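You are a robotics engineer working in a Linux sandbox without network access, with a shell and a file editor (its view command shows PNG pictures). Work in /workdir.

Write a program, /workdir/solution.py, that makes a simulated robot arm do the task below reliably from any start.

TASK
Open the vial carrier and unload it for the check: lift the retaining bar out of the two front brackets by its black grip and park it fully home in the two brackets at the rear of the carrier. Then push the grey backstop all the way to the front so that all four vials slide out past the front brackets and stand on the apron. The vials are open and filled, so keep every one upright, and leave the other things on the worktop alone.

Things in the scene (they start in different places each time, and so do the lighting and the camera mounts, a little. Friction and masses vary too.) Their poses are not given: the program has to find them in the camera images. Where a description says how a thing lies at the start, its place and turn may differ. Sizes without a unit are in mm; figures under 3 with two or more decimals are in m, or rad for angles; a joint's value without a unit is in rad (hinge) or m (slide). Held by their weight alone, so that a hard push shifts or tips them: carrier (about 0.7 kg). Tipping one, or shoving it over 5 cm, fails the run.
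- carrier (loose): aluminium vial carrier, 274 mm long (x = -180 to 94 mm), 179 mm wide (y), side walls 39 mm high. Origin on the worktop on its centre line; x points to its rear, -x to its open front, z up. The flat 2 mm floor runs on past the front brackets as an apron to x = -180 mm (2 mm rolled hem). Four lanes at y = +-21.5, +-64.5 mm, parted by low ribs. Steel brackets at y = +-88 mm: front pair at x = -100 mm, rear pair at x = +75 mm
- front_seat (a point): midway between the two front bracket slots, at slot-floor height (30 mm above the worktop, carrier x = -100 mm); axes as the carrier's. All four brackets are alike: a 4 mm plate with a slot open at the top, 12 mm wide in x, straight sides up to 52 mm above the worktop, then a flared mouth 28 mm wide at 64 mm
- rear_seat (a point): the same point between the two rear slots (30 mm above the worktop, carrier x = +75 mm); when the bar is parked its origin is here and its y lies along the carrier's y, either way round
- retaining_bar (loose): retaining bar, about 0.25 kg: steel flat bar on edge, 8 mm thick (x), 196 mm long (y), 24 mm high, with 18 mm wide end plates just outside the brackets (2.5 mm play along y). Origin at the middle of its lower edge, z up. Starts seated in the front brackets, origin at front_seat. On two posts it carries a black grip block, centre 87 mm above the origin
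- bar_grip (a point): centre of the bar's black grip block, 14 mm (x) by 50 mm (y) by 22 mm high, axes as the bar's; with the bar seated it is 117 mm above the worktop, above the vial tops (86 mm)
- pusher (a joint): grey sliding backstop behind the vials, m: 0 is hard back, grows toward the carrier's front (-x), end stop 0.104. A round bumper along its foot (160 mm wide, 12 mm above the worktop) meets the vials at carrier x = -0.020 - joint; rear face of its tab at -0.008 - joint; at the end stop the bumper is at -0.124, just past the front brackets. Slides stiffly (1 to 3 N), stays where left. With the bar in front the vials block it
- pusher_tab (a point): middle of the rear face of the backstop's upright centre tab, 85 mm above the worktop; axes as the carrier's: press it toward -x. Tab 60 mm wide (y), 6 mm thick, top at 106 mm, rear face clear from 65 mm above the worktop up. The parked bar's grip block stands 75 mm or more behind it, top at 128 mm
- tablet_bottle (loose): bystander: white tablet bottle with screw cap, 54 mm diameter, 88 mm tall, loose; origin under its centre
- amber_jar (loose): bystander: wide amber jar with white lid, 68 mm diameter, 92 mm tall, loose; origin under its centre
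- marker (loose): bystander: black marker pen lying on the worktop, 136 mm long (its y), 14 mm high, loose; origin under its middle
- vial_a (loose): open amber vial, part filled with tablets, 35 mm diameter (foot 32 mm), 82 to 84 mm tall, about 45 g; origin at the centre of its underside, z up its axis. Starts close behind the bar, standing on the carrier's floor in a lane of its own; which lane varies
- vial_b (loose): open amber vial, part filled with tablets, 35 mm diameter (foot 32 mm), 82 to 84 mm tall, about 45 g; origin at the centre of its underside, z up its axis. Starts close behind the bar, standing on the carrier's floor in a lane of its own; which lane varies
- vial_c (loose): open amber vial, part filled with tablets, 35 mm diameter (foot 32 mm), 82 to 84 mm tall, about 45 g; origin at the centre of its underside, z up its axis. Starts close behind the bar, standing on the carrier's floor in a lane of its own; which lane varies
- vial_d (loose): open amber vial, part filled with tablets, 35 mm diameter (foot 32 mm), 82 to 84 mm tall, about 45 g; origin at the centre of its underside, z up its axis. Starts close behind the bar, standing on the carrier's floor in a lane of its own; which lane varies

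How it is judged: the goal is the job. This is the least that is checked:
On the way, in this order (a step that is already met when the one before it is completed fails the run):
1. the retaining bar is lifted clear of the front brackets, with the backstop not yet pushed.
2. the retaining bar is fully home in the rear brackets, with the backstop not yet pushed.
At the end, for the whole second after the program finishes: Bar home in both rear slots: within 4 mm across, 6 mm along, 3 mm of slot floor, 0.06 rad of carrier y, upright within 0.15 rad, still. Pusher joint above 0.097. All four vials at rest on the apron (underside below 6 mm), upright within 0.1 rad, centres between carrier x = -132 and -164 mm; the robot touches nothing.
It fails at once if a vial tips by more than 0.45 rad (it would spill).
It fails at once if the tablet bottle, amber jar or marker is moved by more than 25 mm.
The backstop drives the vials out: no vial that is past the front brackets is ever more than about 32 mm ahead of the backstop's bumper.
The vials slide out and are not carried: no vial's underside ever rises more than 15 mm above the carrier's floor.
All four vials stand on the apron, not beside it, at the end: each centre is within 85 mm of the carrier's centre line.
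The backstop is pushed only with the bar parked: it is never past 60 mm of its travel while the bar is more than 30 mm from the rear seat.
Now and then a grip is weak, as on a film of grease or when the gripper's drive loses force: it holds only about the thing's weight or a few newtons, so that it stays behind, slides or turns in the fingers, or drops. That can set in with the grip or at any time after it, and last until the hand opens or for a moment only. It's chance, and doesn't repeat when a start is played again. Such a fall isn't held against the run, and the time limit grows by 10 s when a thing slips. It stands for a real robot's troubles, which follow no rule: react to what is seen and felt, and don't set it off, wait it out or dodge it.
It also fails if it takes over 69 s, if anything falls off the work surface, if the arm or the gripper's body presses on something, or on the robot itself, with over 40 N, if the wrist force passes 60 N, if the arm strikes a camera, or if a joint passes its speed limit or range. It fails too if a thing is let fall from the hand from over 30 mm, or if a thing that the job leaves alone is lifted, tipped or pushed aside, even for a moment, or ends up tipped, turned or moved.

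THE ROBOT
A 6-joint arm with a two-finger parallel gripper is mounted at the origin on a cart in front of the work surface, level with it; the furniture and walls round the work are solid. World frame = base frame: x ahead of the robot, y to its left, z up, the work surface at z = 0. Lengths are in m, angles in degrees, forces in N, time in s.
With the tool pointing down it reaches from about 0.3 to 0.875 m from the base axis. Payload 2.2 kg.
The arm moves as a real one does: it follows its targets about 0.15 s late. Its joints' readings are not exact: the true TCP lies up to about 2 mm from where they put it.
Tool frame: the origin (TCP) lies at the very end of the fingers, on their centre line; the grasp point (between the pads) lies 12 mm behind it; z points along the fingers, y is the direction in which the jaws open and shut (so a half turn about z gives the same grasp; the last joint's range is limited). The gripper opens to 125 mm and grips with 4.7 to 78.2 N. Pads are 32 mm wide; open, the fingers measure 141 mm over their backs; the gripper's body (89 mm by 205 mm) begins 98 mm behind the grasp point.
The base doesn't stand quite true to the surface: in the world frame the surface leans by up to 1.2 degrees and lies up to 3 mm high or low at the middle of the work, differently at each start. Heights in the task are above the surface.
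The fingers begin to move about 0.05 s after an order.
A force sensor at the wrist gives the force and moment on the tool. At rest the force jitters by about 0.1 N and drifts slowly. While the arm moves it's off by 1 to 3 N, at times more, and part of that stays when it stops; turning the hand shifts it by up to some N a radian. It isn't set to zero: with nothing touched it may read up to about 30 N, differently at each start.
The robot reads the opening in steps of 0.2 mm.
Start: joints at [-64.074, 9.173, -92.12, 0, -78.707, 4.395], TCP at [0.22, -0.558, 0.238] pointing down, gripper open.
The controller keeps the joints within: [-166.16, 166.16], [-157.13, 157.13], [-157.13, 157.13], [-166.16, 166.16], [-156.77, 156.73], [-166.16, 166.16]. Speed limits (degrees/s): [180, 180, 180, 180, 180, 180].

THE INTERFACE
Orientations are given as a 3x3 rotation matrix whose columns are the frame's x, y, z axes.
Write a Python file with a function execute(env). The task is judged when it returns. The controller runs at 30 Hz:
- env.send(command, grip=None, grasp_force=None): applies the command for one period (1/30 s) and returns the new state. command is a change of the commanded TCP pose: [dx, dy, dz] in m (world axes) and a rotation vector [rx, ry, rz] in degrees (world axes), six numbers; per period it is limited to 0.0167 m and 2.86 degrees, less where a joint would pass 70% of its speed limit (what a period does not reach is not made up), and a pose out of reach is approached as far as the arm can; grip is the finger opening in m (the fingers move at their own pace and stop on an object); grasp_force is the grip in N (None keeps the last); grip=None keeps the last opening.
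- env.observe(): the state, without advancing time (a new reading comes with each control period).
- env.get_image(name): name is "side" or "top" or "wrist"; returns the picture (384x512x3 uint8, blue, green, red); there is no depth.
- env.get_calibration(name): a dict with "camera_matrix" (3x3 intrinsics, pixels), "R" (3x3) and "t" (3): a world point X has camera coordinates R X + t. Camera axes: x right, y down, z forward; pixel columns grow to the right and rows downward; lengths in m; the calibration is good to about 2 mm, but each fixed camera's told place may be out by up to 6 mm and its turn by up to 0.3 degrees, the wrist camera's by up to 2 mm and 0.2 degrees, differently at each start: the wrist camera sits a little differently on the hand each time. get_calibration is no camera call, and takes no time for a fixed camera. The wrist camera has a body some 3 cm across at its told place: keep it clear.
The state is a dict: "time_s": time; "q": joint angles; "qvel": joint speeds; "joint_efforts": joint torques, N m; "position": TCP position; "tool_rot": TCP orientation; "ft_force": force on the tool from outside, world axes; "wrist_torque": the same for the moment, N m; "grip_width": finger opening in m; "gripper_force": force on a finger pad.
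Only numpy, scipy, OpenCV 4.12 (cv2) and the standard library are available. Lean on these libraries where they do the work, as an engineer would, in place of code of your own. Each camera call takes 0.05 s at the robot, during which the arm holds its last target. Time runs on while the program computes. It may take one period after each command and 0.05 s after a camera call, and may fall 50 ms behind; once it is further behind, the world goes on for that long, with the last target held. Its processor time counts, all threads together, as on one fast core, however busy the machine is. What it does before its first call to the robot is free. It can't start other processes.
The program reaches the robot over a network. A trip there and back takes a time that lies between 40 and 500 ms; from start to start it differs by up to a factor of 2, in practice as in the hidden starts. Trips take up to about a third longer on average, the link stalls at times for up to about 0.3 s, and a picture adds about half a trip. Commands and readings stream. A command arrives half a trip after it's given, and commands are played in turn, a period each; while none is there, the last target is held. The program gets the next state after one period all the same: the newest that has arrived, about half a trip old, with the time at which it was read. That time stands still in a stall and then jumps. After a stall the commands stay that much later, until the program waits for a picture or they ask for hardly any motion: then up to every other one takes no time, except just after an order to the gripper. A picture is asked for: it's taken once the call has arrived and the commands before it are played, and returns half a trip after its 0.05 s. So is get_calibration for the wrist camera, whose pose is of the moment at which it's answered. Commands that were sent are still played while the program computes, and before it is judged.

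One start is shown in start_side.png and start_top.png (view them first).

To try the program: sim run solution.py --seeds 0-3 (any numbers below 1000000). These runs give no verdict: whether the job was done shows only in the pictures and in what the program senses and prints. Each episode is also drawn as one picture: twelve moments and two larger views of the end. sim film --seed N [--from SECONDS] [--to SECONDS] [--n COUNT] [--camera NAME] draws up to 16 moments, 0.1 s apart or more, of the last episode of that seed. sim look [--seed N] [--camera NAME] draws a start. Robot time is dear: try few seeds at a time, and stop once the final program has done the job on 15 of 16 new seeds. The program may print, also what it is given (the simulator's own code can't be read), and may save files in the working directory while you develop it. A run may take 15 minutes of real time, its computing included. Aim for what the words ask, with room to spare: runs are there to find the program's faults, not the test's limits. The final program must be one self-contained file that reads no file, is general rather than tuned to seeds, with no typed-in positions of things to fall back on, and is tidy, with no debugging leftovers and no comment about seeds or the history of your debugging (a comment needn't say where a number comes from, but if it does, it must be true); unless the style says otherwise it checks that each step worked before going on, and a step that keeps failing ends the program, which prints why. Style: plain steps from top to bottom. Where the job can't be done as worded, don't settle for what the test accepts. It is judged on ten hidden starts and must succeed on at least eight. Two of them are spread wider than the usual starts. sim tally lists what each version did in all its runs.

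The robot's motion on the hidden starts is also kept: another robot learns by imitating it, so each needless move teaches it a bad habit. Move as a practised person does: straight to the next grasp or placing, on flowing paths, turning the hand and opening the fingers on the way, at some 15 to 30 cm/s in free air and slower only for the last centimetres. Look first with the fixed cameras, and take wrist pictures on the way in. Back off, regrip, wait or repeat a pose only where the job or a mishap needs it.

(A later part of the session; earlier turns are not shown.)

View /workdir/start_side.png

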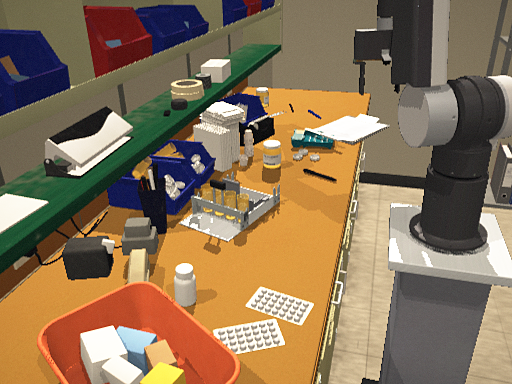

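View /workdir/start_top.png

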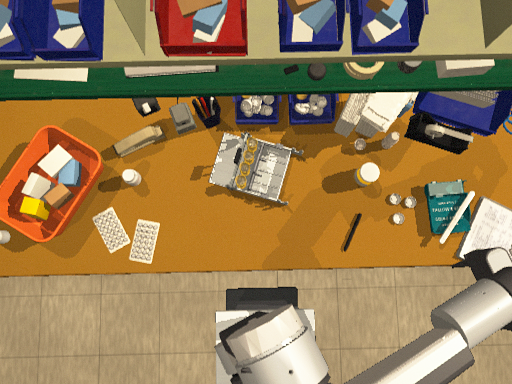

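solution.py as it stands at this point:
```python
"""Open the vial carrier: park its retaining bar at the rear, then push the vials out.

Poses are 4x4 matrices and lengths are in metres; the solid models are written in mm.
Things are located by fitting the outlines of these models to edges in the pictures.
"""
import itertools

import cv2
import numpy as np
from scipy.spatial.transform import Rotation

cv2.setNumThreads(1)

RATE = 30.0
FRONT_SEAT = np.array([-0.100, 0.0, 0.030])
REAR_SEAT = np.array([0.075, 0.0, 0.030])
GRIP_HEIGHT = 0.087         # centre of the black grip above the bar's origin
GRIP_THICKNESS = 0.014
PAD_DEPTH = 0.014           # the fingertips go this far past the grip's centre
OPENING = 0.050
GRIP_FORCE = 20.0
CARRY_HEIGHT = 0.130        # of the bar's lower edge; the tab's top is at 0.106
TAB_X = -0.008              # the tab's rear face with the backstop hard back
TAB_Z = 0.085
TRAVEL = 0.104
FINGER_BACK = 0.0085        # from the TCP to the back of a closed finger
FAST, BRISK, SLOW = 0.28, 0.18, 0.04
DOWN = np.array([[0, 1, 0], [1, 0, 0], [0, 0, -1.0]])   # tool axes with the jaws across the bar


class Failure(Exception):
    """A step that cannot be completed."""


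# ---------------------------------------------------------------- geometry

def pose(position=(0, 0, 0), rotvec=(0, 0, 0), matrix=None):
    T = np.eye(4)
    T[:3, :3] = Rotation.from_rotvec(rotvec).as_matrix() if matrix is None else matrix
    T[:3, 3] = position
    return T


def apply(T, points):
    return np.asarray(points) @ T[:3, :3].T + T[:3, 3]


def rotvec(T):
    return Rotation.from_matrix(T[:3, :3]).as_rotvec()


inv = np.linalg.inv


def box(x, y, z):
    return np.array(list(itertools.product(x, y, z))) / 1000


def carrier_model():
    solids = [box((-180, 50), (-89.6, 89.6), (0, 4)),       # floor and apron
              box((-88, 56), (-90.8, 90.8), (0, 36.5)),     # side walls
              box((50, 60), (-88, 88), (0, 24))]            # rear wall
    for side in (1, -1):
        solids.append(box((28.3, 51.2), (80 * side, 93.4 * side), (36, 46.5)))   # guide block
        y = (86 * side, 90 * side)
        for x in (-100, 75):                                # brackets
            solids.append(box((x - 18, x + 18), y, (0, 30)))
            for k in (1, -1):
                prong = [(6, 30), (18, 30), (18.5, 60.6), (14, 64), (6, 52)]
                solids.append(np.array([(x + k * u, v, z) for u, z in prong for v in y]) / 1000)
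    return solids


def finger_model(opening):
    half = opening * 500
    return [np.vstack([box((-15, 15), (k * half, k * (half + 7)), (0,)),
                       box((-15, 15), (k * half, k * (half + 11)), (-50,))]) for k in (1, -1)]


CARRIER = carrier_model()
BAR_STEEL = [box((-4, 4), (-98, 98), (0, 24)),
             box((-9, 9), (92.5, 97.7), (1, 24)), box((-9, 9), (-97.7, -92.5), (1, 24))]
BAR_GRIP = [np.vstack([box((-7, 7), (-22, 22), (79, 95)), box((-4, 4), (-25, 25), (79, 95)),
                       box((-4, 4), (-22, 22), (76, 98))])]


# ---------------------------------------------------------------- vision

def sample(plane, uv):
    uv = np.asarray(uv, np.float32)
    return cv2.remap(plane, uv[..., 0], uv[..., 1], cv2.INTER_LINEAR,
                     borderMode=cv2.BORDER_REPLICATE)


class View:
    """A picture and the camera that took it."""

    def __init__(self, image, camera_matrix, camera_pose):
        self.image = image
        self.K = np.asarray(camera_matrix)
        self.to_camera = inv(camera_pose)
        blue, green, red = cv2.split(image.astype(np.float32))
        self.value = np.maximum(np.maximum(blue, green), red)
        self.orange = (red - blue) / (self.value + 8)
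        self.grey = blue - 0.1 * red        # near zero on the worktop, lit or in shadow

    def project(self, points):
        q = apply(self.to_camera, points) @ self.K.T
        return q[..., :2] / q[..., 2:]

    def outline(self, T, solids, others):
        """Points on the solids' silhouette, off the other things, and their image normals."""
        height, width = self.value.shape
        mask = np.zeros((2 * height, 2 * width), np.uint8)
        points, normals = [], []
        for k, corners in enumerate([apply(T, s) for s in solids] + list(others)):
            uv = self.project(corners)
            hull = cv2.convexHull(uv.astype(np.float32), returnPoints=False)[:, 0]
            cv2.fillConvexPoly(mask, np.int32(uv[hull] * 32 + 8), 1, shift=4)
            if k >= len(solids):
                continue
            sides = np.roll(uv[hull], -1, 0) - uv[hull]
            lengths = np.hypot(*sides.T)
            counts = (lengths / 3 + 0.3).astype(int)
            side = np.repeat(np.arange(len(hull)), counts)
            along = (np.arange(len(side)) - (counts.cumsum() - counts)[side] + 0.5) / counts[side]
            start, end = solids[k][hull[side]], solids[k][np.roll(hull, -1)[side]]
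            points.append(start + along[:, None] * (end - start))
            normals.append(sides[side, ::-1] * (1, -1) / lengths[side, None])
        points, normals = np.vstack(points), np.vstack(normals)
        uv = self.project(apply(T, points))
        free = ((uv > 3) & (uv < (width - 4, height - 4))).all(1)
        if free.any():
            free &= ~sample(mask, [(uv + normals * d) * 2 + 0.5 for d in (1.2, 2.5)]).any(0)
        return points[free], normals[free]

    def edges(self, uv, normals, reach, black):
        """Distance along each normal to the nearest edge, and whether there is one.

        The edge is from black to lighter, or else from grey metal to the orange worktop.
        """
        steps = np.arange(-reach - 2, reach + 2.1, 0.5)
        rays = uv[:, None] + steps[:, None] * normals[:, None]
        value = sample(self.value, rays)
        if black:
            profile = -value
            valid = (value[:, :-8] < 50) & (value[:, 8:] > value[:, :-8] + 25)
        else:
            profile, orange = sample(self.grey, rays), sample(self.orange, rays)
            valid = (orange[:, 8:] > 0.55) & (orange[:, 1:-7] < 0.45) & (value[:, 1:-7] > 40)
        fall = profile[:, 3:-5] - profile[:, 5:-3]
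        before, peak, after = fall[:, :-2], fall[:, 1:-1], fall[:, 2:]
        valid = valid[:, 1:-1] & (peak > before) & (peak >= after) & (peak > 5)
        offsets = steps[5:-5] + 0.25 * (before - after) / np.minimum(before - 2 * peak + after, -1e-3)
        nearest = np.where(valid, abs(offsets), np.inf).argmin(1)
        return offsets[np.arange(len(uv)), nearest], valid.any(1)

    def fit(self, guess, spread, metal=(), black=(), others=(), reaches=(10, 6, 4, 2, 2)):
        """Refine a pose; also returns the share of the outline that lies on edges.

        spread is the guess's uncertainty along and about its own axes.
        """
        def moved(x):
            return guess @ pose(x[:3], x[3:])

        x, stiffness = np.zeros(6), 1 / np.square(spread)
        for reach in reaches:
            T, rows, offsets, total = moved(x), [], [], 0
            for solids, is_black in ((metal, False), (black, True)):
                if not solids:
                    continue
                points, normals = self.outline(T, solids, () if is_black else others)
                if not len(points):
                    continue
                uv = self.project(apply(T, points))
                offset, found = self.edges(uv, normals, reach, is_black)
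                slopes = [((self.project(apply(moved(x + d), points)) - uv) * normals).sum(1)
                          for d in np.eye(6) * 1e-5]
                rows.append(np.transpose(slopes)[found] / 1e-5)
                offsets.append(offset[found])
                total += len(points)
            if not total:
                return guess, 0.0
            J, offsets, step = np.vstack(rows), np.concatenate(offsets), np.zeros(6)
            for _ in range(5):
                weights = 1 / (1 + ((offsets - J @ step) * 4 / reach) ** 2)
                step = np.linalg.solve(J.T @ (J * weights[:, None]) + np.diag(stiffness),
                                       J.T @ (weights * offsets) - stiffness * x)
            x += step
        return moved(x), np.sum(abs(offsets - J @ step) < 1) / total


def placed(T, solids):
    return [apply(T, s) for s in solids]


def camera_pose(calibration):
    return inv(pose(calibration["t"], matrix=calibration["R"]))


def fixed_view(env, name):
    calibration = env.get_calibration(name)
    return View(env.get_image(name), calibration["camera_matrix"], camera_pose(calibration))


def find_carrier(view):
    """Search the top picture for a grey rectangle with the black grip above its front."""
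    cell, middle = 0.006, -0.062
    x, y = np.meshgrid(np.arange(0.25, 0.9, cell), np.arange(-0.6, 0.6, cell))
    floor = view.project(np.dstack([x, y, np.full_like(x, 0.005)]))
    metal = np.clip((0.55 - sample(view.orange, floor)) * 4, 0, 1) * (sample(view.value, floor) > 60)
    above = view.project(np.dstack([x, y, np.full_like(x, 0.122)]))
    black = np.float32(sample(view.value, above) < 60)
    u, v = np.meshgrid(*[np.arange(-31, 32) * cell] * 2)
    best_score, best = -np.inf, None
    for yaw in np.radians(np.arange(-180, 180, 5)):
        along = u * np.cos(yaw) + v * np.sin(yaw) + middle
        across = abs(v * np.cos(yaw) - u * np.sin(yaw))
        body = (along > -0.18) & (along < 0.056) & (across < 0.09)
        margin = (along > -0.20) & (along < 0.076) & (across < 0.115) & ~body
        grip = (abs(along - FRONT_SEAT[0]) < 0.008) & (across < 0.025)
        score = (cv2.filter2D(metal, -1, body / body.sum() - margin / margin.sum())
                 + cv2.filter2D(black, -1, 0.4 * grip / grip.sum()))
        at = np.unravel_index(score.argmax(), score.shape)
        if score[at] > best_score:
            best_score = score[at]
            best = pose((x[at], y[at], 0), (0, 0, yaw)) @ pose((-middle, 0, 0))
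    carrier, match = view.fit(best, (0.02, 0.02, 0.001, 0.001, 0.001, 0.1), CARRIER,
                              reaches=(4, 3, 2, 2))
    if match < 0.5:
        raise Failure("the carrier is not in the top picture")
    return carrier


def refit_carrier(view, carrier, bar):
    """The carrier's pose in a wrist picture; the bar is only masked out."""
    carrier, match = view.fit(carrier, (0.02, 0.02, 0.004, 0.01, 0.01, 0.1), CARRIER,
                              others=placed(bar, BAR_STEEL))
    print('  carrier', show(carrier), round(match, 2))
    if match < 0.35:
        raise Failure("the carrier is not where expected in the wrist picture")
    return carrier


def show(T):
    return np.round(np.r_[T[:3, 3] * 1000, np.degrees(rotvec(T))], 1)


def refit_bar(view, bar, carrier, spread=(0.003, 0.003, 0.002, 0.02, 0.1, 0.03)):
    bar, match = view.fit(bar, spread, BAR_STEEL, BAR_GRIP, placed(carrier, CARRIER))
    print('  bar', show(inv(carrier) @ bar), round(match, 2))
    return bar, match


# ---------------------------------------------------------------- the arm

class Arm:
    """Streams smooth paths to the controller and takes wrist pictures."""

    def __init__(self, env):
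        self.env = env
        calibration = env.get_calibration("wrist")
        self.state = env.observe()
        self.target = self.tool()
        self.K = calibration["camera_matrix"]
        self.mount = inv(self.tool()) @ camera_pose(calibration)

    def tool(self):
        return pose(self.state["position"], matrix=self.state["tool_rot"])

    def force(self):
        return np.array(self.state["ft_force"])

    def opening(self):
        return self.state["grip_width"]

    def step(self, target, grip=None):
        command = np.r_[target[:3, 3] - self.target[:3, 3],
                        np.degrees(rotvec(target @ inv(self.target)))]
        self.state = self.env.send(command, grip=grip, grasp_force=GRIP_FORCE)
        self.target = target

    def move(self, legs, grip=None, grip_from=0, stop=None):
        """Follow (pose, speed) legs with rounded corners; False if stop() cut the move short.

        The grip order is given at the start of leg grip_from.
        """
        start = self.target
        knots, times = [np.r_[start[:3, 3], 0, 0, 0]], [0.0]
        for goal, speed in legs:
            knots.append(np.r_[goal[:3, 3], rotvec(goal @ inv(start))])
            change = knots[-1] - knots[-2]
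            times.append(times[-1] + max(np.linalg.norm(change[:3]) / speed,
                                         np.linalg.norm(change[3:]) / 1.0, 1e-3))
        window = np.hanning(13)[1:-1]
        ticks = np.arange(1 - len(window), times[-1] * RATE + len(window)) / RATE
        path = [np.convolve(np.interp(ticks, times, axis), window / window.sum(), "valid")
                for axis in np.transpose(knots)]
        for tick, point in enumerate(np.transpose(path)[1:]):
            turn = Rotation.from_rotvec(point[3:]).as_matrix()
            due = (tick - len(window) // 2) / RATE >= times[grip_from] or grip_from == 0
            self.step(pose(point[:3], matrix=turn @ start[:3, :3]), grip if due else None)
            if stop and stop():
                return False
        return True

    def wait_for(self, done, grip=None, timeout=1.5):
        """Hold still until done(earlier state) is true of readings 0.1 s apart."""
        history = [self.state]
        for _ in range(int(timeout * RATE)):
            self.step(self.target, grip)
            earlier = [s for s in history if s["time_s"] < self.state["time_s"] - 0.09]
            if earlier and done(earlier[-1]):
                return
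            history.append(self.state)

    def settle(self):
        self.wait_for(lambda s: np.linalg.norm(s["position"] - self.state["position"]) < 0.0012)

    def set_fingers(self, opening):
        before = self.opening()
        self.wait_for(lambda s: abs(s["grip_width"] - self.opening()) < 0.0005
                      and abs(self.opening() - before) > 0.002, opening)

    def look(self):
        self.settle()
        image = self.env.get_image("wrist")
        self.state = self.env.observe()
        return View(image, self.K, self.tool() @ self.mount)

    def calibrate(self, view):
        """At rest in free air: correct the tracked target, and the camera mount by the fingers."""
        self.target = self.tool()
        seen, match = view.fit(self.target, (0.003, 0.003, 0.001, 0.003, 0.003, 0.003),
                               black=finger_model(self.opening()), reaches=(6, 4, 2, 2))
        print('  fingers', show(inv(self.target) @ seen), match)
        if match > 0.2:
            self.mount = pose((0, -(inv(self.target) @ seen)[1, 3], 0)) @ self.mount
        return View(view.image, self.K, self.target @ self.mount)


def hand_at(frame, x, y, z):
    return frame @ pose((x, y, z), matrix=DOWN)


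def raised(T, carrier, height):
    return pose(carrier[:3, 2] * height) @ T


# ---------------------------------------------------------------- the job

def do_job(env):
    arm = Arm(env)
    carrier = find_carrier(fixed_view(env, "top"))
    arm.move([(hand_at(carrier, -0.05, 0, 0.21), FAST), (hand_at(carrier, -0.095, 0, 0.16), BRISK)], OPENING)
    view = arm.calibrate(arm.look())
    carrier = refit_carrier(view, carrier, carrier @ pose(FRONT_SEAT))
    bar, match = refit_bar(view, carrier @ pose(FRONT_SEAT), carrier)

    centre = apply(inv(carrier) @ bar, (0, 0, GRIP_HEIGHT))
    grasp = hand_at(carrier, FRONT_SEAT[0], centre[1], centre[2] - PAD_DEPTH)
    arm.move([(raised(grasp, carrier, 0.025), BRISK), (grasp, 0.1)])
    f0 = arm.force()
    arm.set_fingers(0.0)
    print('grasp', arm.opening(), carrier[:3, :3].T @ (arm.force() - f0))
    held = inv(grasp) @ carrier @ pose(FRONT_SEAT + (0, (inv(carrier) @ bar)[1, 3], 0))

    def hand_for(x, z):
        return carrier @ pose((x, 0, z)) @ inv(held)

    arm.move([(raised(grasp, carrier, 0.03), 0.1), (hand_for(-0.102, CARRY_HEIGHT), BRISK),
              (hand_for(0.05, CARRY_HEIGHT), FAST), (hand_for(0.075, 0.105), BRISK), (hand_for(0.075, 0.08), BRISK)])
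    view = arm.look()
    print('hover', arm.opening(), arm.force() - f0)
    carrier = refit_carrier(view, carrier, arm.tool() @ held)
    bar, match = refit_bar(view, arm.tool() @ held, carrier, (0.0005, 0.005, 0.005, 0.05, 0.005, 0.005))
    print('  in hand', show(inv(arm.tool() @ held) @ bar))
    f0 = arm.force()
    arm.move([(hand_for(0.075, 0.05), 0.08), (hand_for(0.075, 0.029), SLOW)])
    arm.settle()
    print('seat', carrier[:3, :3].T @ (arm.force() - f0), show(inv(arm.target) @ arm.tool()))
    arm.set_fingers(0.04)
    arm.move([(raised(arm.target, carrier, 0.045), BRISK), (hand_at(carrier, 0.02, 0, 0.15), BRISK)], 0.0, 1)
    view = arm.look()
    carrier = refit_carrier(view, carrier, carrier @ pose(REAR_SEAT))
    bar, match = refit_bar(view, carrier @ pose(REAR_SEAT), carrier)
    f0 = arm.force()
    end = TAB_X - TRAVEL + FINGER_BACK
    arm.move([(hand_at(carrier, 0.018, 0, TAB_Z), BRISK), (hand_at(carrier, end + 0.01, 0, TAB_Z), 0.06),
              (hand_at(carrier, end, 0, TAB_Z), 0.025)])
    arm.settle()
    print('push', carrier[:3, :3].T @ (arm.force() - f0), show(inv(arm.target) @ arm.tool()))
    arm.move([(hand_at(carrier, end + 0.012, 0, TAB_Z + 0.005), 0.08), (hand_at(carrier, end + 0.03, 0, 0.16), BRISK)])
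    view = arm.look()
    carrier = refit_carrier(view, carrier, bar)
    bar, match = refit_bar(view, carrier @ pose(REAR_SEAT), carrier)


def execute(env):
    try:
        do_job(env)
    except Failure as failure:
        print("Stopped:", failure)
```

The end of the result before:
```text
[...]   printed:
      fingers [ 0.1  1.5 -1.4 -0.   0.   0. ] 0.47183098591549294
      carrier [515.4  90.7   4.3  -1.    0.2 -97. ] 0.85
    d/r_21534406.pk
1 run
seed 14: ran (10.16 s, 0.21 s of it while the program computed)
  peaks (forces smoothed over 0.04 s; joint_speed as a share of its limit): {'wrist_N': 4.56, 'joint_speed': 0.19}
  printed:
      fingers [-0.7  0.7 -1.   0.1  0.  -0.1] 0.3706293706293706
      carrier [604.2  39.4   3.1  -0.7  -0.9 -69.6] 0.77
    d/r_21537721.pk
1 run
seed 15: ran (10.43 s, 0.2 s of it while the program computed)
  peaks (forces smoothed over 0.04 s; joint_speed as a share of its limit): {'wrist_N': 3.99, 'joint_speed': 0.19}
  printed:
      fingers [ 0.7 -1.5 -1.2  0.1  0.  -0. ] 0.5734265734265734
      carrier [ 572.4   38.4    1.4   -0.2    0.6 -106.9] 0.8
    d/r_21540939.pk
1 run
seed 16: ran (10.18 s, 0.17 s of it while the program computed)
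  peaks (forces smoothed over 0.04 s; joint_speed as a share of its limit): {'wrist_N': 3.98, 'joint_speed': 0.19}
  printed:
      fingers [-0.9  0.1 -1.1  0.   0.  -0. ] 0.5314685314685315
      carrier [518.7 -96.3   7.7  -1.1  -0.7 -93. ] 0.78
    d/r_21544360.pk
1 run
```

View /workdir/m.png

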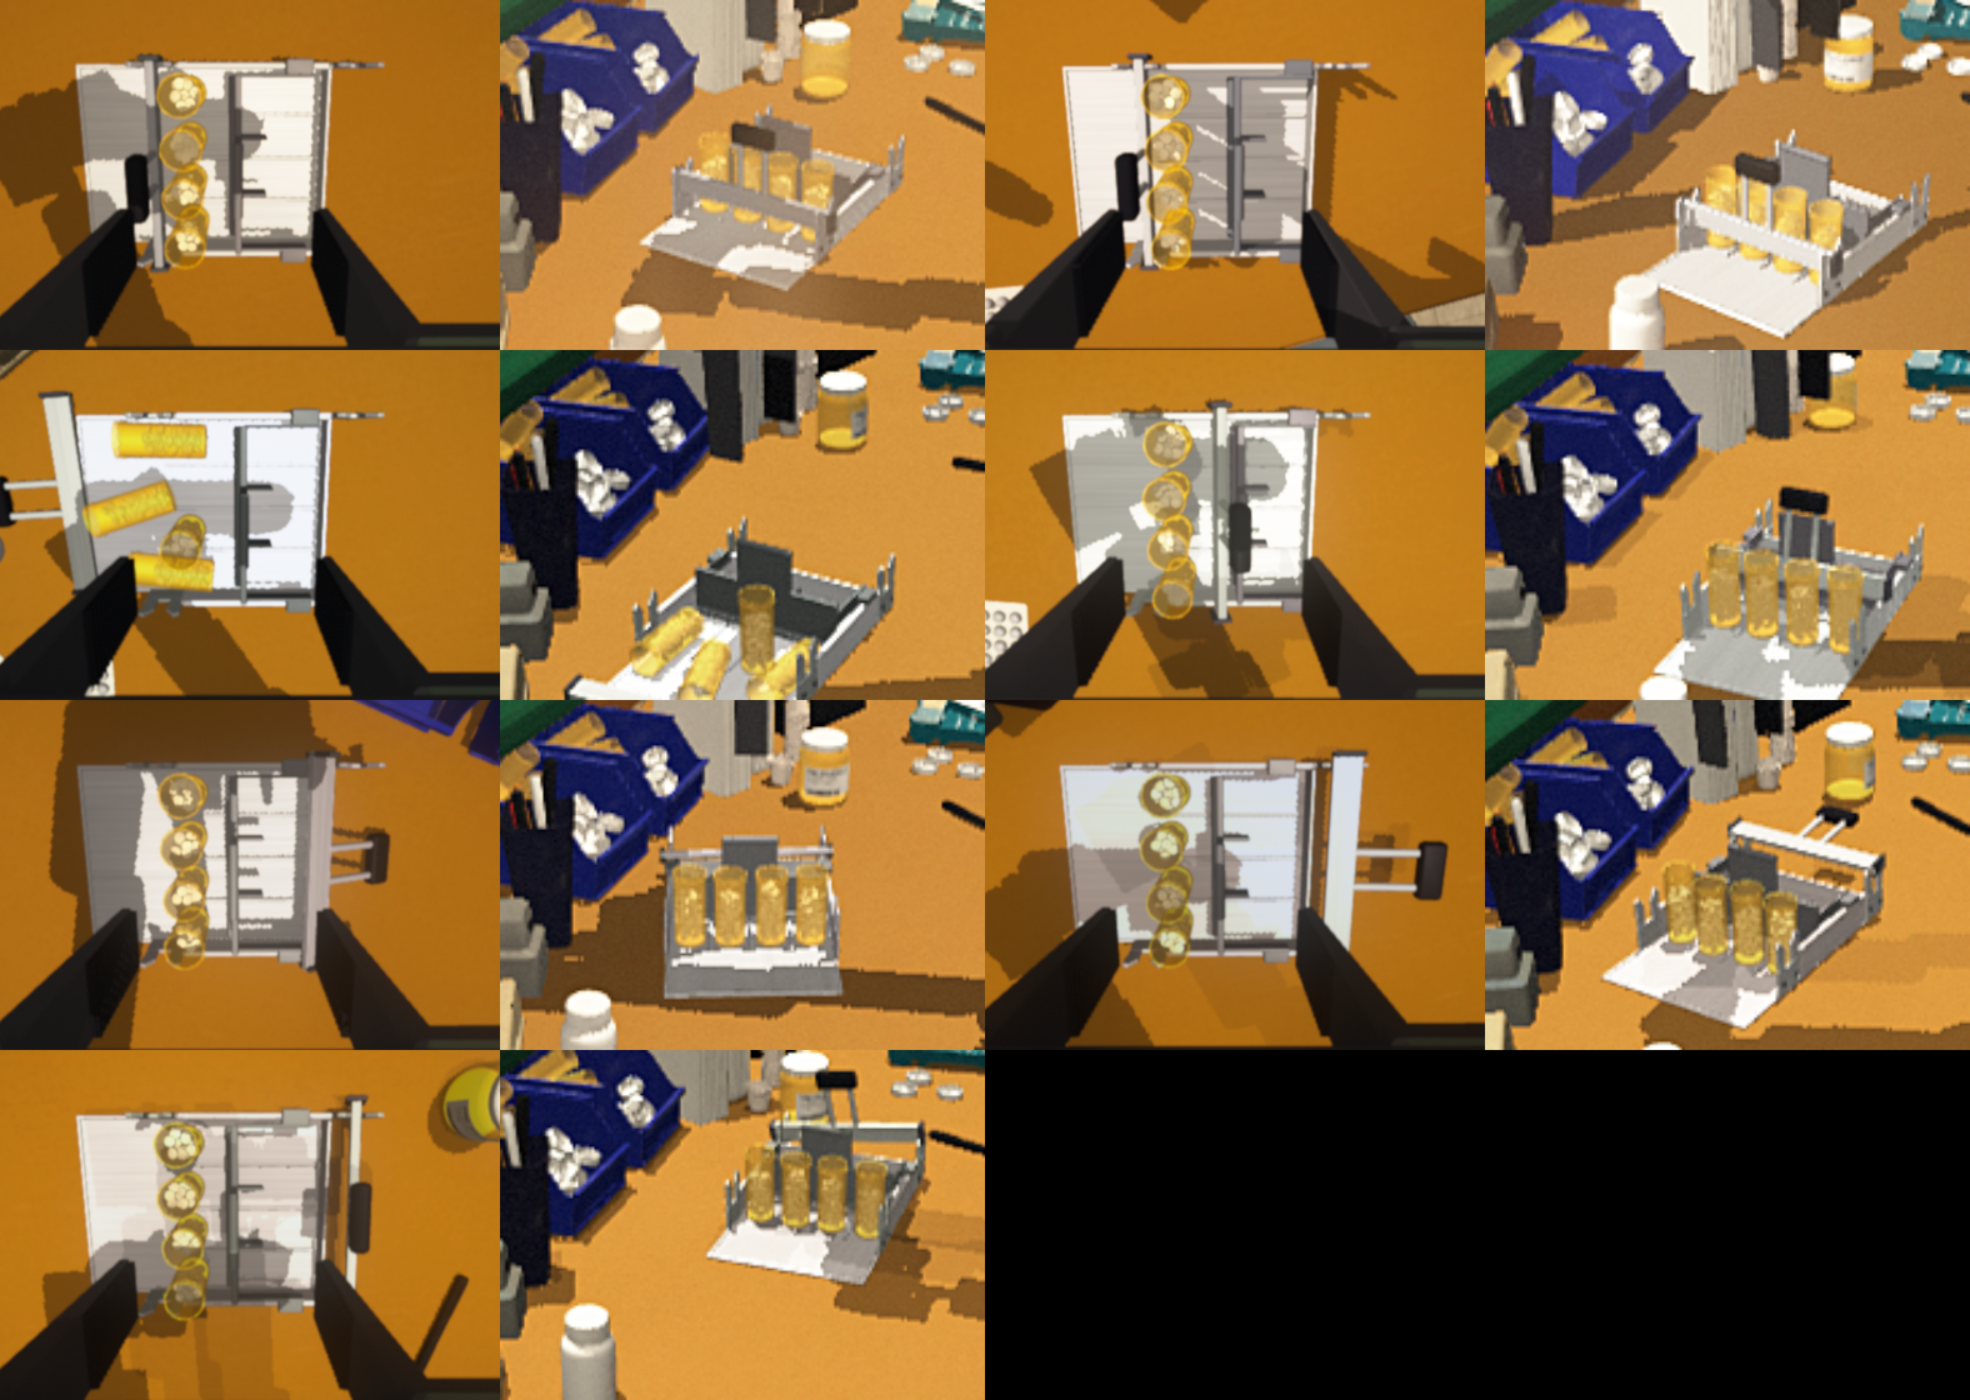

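```bash
cd /workdir; mkdir -p d/drop; mv d/r_* d/drop/; python3 - <<'E'
s=open('solution.py').read()
a=s.index('    def fit(self, guess'); b=s.index('# ---------------------------------------------------------------- the arm')
new='''
def fit(views, guess, spread, metal=(), black=(), others=(), reaches=(10, 6, 4, 2, 2)):
    """Refine a pose; also returns the share of the outline that lies on edges.

    spread is the guess's uncertainty along and about its own axes, and reaches are the
    distances in pixels over which edges are sought, round by round.
    """
    def moved(x):
        return guess @ pose(x[:3], x[3:])

    x, stiffness = np.zeros(6), 1 / np.square(spread)
    for reach in reaches:
        T, nudged = moved(x), [moved(x + d) for d in np.eye(6) * 1e-5]
        rows, offsets, total = [], [], 0
        for view, (solids, is_black) in itertools.product(views, ((metal, False), (black, True))):
            if not solids:
                continue
            points, normals = view.outline(T, solids, () if is_black else others)
            if not len(points):
                continue
            uv = view.project(apply(T, points))
            offset, found = view.edges(uv, normals, reach, is_black)
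            slopes = [((view.project(apply(N, points)) - uv) * normals).sum(1) for N in nudged]
            rows.append(np.transpose(slopes)[found] / 1e-5)
            offsets.append(offset[found])
            total += len(points)
        if not total:
            return guess, 0.0
        J, offsets, step = np.vstack(rows), np.concatenate(offsets), np.zeros(6)
        for _ in range(5):
            weights = 1 / (1 + ((offsets - J @ step) * 4 / reach) ** 2)
            step = np.linalg.solve(J.T @ (J * weights[:, None]) + np.diag(stiffness),
                                   J.T @ (weights * offsets) - stiffness * x)
        x += step
    return moved(x), np.sum(abs(offsets - J @ step) < 1) / total


def placed(T, solids):
    return [apply(T, s) for s in solids]


def camera_pose(calibration):
    return inv(pose(calibration["t"], matrix=calibration["R"]))


def fixed_view(env, name):
    calibration = env.get_calibration(name)
    return View(env.get_image(name), calibration["camera_matrix"], camera_pose(calibration))


'''+s[s.index('def find_carrier'):s.index('def refit_carrier')].replace('''view.fit(best, (0.02, 0.02, 0.001, 0.001, 0.001, 0.1), CARRIER,
                              reaches''','''fit([view], best, (0.02, 0.02, 0.001, 0.001, 0.001, 0.1), CARRIER,
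                         reaches''')+'''def refit_carrier(view, carrier, spread=ON_WORKTOP, bar=None):
    """The carrier's pose in a wrist picture; the bar, if given, is only masked out."""
    others = () if bar is None else placed(bar, BAR_STEEL)
    carrier, match = fit([view], carrier, spread, CARRIER, others=others)
    print('  carrier', show(carrier), round(match, 2)) #DBG
    if match < 0.3:
        raise Failure("the carrier is not where expected in the wrist picture")
    return carrier


def show(T): return np.round(np.r_[T[:3, 3] * 1000, np.degrees(rotvec(T))], 1) #DBG
def refit_bar(views, bar, carrier, spread=LOOSE):
    r = fit(views, bar, spread, BAR_STEEL, BAR_GRIP, placed(carrier, CARRIER), (6, 4, 3, 2, 2))
    print('  bar', show(inv(carrier) @ r[0]), round(r[1], 2)) #DBG
    return r


def search_bar(view, carrier):
    """Find a dropped bar: try it at many leans and heights on every black spot in the picture."""
    darkness = cv2.blur(np.clip((85 - view.value) / 40, 0, 1) * (view.orange < 0.45), (9, 9))
    contrast = cv2.blur(darkness, (5, 21)) - cv2.blur(darkness, (45, 61))
    rows, columns = np.nonzero((contrast == cv2.dilate(contrast, np.ones((15, 15)))) & (contrast > 0.25))
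    camera = inv(view.to_camera @ carrier)
    rays = np.c_[columns, rows, np.ones(len(rows))] @ inv(view.K).T @ camera[:3, :3].T
    heights = np.arange(0.008, 0.16, 0.008)[:, None, None]
    grips = (camera[:3, 3] + rays * (heights - camera[2, 3]) / rays[:, 2:]).reshape(-1, 3)
    grips = grips[(abs(grips[:, 0] + 0.02) < 0.3) & (abs(grips[:, 1]) < 0.06)]
    angles = list(itertools.product(range(-24, 25, 3), range(-130, 131, 6)))
    turns = Rotation.from_euler("ZY", angles, degrees=True).as_matrix()
    origins = grips[:, None] - turns[:, :, 2] * GRIP_HEIGHT
    which_grip, which_turn = np.nonzero((origins[..., 2] > 0) & (origins[..., 2] < 0.075))
    turns, origins = turns[which_turn], origins[which_grip, which_turn]

    def mean_on(plane, x, y, z):
        points = np.einsum("nij,pj->npi", turns, box(x, y, z)) + origins[:, None]
        uv = np.clip(np.rint(view.project(apply(carrier, points))), 0, np.array(plane.shape[::-1]) - 1)
        return plane[uv[..., 1].astype(int), uv[..., 0].astype(int)].mean(1)

    worktop = np.clip((view.orange - 0.3) * 3, 0, 1)
    black = np.clip((85 - view.value) / 40, 0, 1) * (1 - worktop)
    score = (mean_on(black, (-4, 4), (-20, 0, 20), (80, 94))
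             - mean_on(black, (0,), (-34, 34), (87,))
             - mean_on(worktop, (0,), (-15, 15), (35, 50, 65))
             - mean_on(worktop, (-6, 6), (-95, 95), (4, 20))
             - mean_on(worktop, (0,), (-70, -35, 0, 35, 70), (12,))
             + mean_on(worktop, (0,), (-104, 104), (12,)))
    candidates = []
    while len(candidates) < 12 and np.isfinite(score).any():
        best = score.argmax()
        guess = carrier @ pose(origins[best], matrix=turns[best])
        candidates.append(refit_bar([view], guess, carrier))
        score[np.linalg.norm(origins - origins[best], axis=1) < 0.015] = -np.inf
    bar, match = max(candidates, key=lambda c: c[1], default=(None, 0))
    if match < 0.5:
        raise Failure("the bar is lost from sight")
    return bar


def backstop_travel(view, carrier):
    """The pusher joint, from where its guide blocks stand proud of the side walls."""
    x = np.arange(-0.09, 0.075, 0.0005)
    strip = view.project(apply(carrier, [[(u, y, 0.042) for u in x] for y in (0.0922, 0.093)]))
    metal = -sample(view.orange, strip).mean(0)
    template = np.r_[-np.ones(12), np.ones(12), np.zeros(22), np.ones(12), -np.ones(12)]
    centre = np.correlate(metal, template, "same")[40:-35].argmax() + 40
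    return GUIDE_X - x[centre]


'''
s=s[:a]+new+s[b:]
s=s.replace('''        solids.append(box((28.3, 51.2), (80 * side, 93.4 * side), (36, 46.5)))   # guide block
''','')
s=s.replace('''DOWN = ''','''GUIDE_X = 0.048
UNKNOWN_PLANE = (0.02, 0.02, 0.004, 0.01, 0.01, 0.1)
ON_WORKTOP = (0.01, 0.01, 0.0003, 0.001, 0.001, 0.1)
LOOSE = (0.006, 0.006, 0.006, 0.06, 0.15, 0.06)
DOWN = ''',1)
s=s.replace("view.fit(self.target,","fit([view], self.target,")
open('solution.py','w').write(s)
E
cat > t5.py <<'E'
from solution import *
import pickle,glob,time
np.set_printoptions(precision=1,suppress=True,linewidth=200)
def draw(v,items,k=2):
    o=cv2.resize(v.image,None,fx=k,fy=k,interpolation=cv2.INTER_CUBIC)
    for T,S,col in items:
        P,N=v.outline(T,S,())
        for p in v.project(apply(T,P)): cv2.circle(o,tuple(np.round((p+.5)*k-.5).astype(int)),1,col,-1)
    return o
O=[]
for f in sorted(glob.glob('d/old/r_*')):
    D=pickle.load(open(f,'rb'));V=[View(*v) for v in D['views']];c=find_carrier(V[0]);c=refit_carrier(V[2],c,UNKNOWN_PLANE,c@pose(FRONT_SEAT))
    for v in V[2:]:
        c=refit_carrier(v,c);print('travel',backstop_travel(v,c))
for f in sorted(glob.glob('d/drop/r_*')):
    D=pickle.load(open(f,'rb'));V=[View(*v) for v in D['views']];c=find_carrier(V[0]);c=refit_carrier(V[2],c,UNKNOWN_PLANE,c@pose(FRONT_SEAT))
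    P=np.array([apply(inv(c),s['position']) for _,_,s in D['log']])*1000;i=P[:,2].argmin();P=P[i:];P=P[:np.argmax(P[:,2]>135)]
    print('wobble',P[:,:2].min(0),P[:,:2].max(0))
    c=refit_carrier(V[3],c);t=time.time()
    try: b=search_bar(V[3],c)
    except Failure: print('lost');b=c
    print('=>',show(inv(c)@b),time.time()-t)
    O.append(draw(V[3],[(b,BAR_STEEL,(255,0,0)),(b,BAR_GRIP,(0,255,0))])[100:600,100:900])
O.append(O[0]*0)
cv2.imwrite('a.png',np.vstack([np.hstack(O[k:k+2]) for k in range(0,8,2)]))
E
python3 t5.py
```

View /workdir/a.png

```text
  carrier [ 581.3 -120.9    4.1   -0.2    0.3 -108.1] 0.8
  carrier [ 581.3 -120.9    4.1   -0.3    0.3 -108.1] 0.77
travel 0.0289999999999999
  carrier [ 580.2 -121.2    4.2   -0.3    0.3 -107.7] 0.62
travel 0.0294999999999999
  carrier [ 580.6 -121.2    4.5   -0.2    0.4 -107.8] 0.62
travel 0.0294999999999999
  carrier [ 582.7 -115.6    4.8   -0.3    0.4 -107.7] 0.71
travel 0.10899999999999997
  carrier [ 526.7  -84.5    0.6   -0.1    0.2 -104.7] 0.78
  carrier [ 526.7  -84.5    0.6   -0.1    0.2 -104.7] 0.76
travel 0.021999999999999895
  carrier [ 524.7  -85.2    0.3   -0.2    0.1 -104.2] 0.62
travel 0.023499999999999896
  carrier [ 525.1  -84.8    0.4   -0.1    0.2 -104.2] 0.61
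travel 0.022999999999999896
  carrier [ 525.9  -79.2    0.9   -0.1    0.2 -104.2] 0.72
travel 0.10899999999999997
  carrier [544.4 162.    2.2  -1.1   0.2 -65.3] 0.79
  carrier [544.4 162.    2.2  -1.1   0.2 -65.3] 0.77
travel 0.013499999999999887
  carrier [544.  161.2   2.3  -1.1   0.2 -65.1] 0.61
travel 0.014499999999999888
  carrier [544.1 161.5   2.5  -1.1   0.3 -65.1] 0.59
travel 0.014499999999999888
  carrier [542.2 167.    2.8  -1.1   0.3 -65.1] 0.68
travel 0.10899999999999997
  carrier [ 547.    -0.3    2.8   -1.1    0.6 -102. ] 0.81
wobble [-100.9   -3. ] [-99.5  -0.2]
  carrier [ 547.    -0.3    2.7   -1.1    0.5 -102. ] 0.66
  bar [-123.3   -6.     1.5   -4.1   10.4   17.1] 0.24
  bar [-151.    -8.5   19.4   -3.3   32.3   12.1] 0.28
  bar [-111.1   14.5   66.4   -2.1   13.7    0.6] 0.29
  bar [-131.3   -8.9   25.4   -5.1   20.5   14.5] 0.27
  bar [-149.3   -8.9   13.9   -5.9   29.9   14.4] 0.25
  bar [-133.6    5.6   38.7   -1.7   23.3    2.4] 0.31
  bar [-147.8    0.4   49.8   -3.8   34.6    8.6] 0.14
  bar [-137.5   11.3   58.2   -2.    28.7    6.5] 0.15
  bar [-142.   -12.6    1.5   -5.4   24.    22. ] 0.08
  bar [-117.4   17.5   65.2    2.4   17.3    0.2] 0.34
  bar [-149.9  -29.4   71.7   -1.2   31.2    0.1] 0.35
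  bar [-164.   -20.8   -0.5   -7.4   38.8   19.4] 0.12
lost
=> [ 0.  0.  0. -0. -0.  0.] 0.437166690826416
  carrier [ 500.7   65.6   -0.9   -0.6   -0.9 -107.6] 0.81
wobble [-100.8   -2.2] [-98.8   0.1]
  carrier [ 500.2   65.6   -1.1   -0.7   -0.9 -107.3] 0.68
  bar [-152.    -9.3   14.9   -6.3   34.7   14.9] 0.25
  bar [-128.6   -5.2   12.9   -6.4   18.9   23.2] 0.22
  bar [-109.4   15.9   64.9    0.4   13.5    0.3] 0.31
  bar [-135.1    4.2   34.4   -5.    24.6    8.4] 0.24
  bar [-127.7    6.7   49.7   -6.1   21.9   10.3] 0.16
  bar [-117.8   15.3   58.1    1.8   17.6    0.5] 0.38
  bar [-147.8    4.5   50.    -3.4   36.     8. ] 0.15
  bar [-140.6   -7.7    1.7   -5.2   24.1   18.9] 0.2
  bar [-140.1  -40.5   65.9    1.9   24.4   -4.1] 0.12
  bar [-174.6   -9.9    7.7   -7.    48.7   -0.4] 0.55
  bar [-148.9   -1.3   33.9   -6.6   34.    11.1] 0.18
  bar [-115.2  -48.4   58.3   -1.6   -9.9  -18. ] 0.0
=> [-174.6   -9.9    7.7   -7.    48.7   -0.4] 0.36069631576538086
  carrier [ 546.2  151.4    4.1   -0.3   -1.  -100.8] 0.83
wobble [-100.5   -3.1] [-98.    0.1]
  carrier [ 546.8  151.9    4.3   -0.3   -1.  -100.7] 0.57
  bar [  3.   -2.   19.2   3.1 -16.2  20.6] 0.17
  bar [ 20.9  -3.3  10.4   3.7 -27.8  15.7] 0.23
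  bar [-193.4  -68.4    6.6   -5.7   49.1    3.3] 0.29
  bar [  2.2   1.4  32.1   4.4 -13.3  23.6] 0.19
  bar [ 31.5  -1.7  17.9   7.2 -33.9  14.4] 0.12
  bar [-175.1   13.1   10.5    2.4  -92.     3.8] 0.81
  bar [-20.1  -2.6  71.4   7.7  49.7 -20.1] 0.1
  bar [-189.4  -67.3   13.1   -7.9   47.8   11.6] 0.12
  bar [ 43.5  -3.3  16.2   6.8 -46.6  11.7] 0.14
  bar [-168.8  -37.3   65.7   -5.1   42.9    3.5] 0.26
  bar [-180.9  -65.8   32.6   -4.    22.6    4.4] 0.17
  bar [-72.3  -1.7  15.1   8.2  38.  -16.2] 0.14
=> [-175.1   13.1   10.5    2.4  -92.     3.8] 0.46990251541137695
  carrier [515.4  90.7   4.3  -1.    0.2 -97. ] 0.81
wobble [-100.6   -2.6] [-99.    0.2]
  carrier [515.9  90.6   4.2  -1.    0.2 -96.9] 0.69
  bar [ 29.   -3.5   3.8  -3.4 -26.3 -13.4] 0.17
  bar [-41.5  -3.4  12.5  -3.2  20.8  19.8] 0.13
  bar [ 19.8  -1.8  13.5  -2.6 -20.4 -17.3] 0.14
  bar [-47.2  -6.1   4.   -6.   28.7  18.7] 0.12
  bar [-40.9  -1.3  27.2  -3.1  20.8  24.1] 0.11
  bar [  7.8   0.1  29.4  -3.7 -15.5 -22.4] 0.1
  bar [-58.6  -6.8  21.6  -4.8  32.1  16.8] 0.09
  bar [ 59.6  -3.8  11.9  -1.  -65.4   0.3] 0.48
  bar [ 34.1  -4.7  24.2  -4.7 -34.3 -14.1] 0.14
  bar [-68.   -8.3  44.3  -7.5  39.6  19. ] 0.16
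  bar [  48.2   -5.5   70.1    0.8 -131.4   -1.1] 0.43
  bar [ 44.4  -3.5   3.   -0.4 -41.1  -7.4] 0.23
lost
=> [ 0.  0.  0. -0.  0. -0.] 0.30332016944885254
  carrier [604.1  39.4   3.1  -0.7  -0.9 -69.6] 0.79
wobble [-100.8   -2.8] [-100.3    0.3]
  carrier [604.6  38.6   3.6  -0.7  -0.9 -69.5] 0.66
  bar [ 29.5   3.1  39.2   3.3 107.6  -3. ] 0.34
  bar [14.9 -3.4 23.3  2.3 93.4  0.4] 0.25
  bar [ 32.1   1.4  54.2  -0.3 115.2  -0.9] 0.48
  bar [11.  -4.5 39.7  0.1 95.4  1.4] 0.22
  bar [-106.6  -62.5   65.1   -2.8  -20.8  -23.8] 0.02
  bar [35.9 -2.4  1.9 -3.  45.2  9.7] 0.19
  bar [-156.7  -34.    55.4   -3.1   32.8    0.4] 0.34
  bar [40.2 -1.5 14.2 -3.1 31.7 14.9] 0.12
  bar [ 15.3 -28.7  14.5   4.4  24.2 -21.4] 0.05
  bar [17.5 -3.8 14.4 -2.2 73.5 -0.5] 0.23
  bar [-150.6  -28.3   71.7   -0.9   31.6    0.2] 0.36
  bar [ 16.6  13.5  59.9   5.8 105.3  -3.9] 0.09
lost
=> [-0. -0. -0. -0.  0. -0.] 0.33434462547302246
  carrier [ 572.4   38.5    1.4   -0.2    0.6 -106.9] 0.82
wobble [-100.7   -2.9] [-98.9   0.2]
  carrier [ 572.2   37.4    1.6   -0.2    0.6 -106.8] 0.56
  bar [ -6.7  -0.6  71.1   5.8  32.9 -19.6] 0.15
  bar [ 17.7 -30.3   5.1   3.1  21.2 -22.7] 0.04
  bar [-137.1  -15.5   75.4    5.1   23.8   -3.9] 0.14
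  bar [ 12.7 -22.2  22.2   4.   23.2 -21.2] 0.05
  bar [ 36.2 -40.4   0.4   0.5   7.2 -11.7] 0.09
  bar [101.4 -55.3  11.3  -2.4 -37.6  -0.2] 0.27
  bar [-149.9  -28.    71.8   -1.    30.5    0.1] 0.36
  bar [  8.9 -16.4  38.1   4.   24.2 -20.3] 0.05
  bar [ 83.9 -50.3  68.4  -1.8 -17.1  -0.4] 0.16
  bar [  6.7 -11.   52.5   2.5  23.3 -21.5] 0.06
  bar [ 88.3 -57.7  52.4  -1.7 -16.3  -0.6] 0.16
  bar [108.7 -65.1  11.7  -7.2 -44.  -16.9] 0.04
lost
=> [ 0.  0.  0. -0. -0. -0.] 0.37880492210388184
  carrier [518.7 -96.3   7.7  -1.2  -0.7 -93. ] 0.81
wobble [-100.5   -3.3] [-99.9   0.1]
  carrier [518.7 -96.3   7.7  -1.2  -0.7 -92.9] 0.62
  bar [17.8 -2.9  6.1  0.5 47.5 -6. ] 0.18
  bar [-0.5 -8.1 19.8 -4.2 77.6 10.4] 0.33
  bar [-149.8  -30.    72.    -0.9   31.5    0.1] 0.36
  bar [-158.4  -42.2   49.4   -1.5   33.1    0.2] 0.36
  bar [ -7.4  -9.   71.2 -12.9  61.1  21. ] 0.07
  bar [ -2.7  -8.7  47.1 -11.7  61.1  18.7] 0.05
  bar [ -4.   17.4  47.7  11.7  72.9 -15.5] 0.04
  bar [ 76.5   4.5  50.1  -1.  -13.4   1.5] 0.39
  bar [  8.    0.5  17.6  15.1 100.2 -11.1] 0.21
  bar [ 19.2   2.3  39.7  27.6 117.6  -9.6] 0.15
  bar [-95.8 -21.   64.6   0.1  -4.1 -13.9] 0.06
  bar [ -5.6  23.5  65.3  16.1  85.6 -16.6] 0.02
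lost
=> [ 0.  0.  0. -0.  0.  0.] 0.39002370834350586
```

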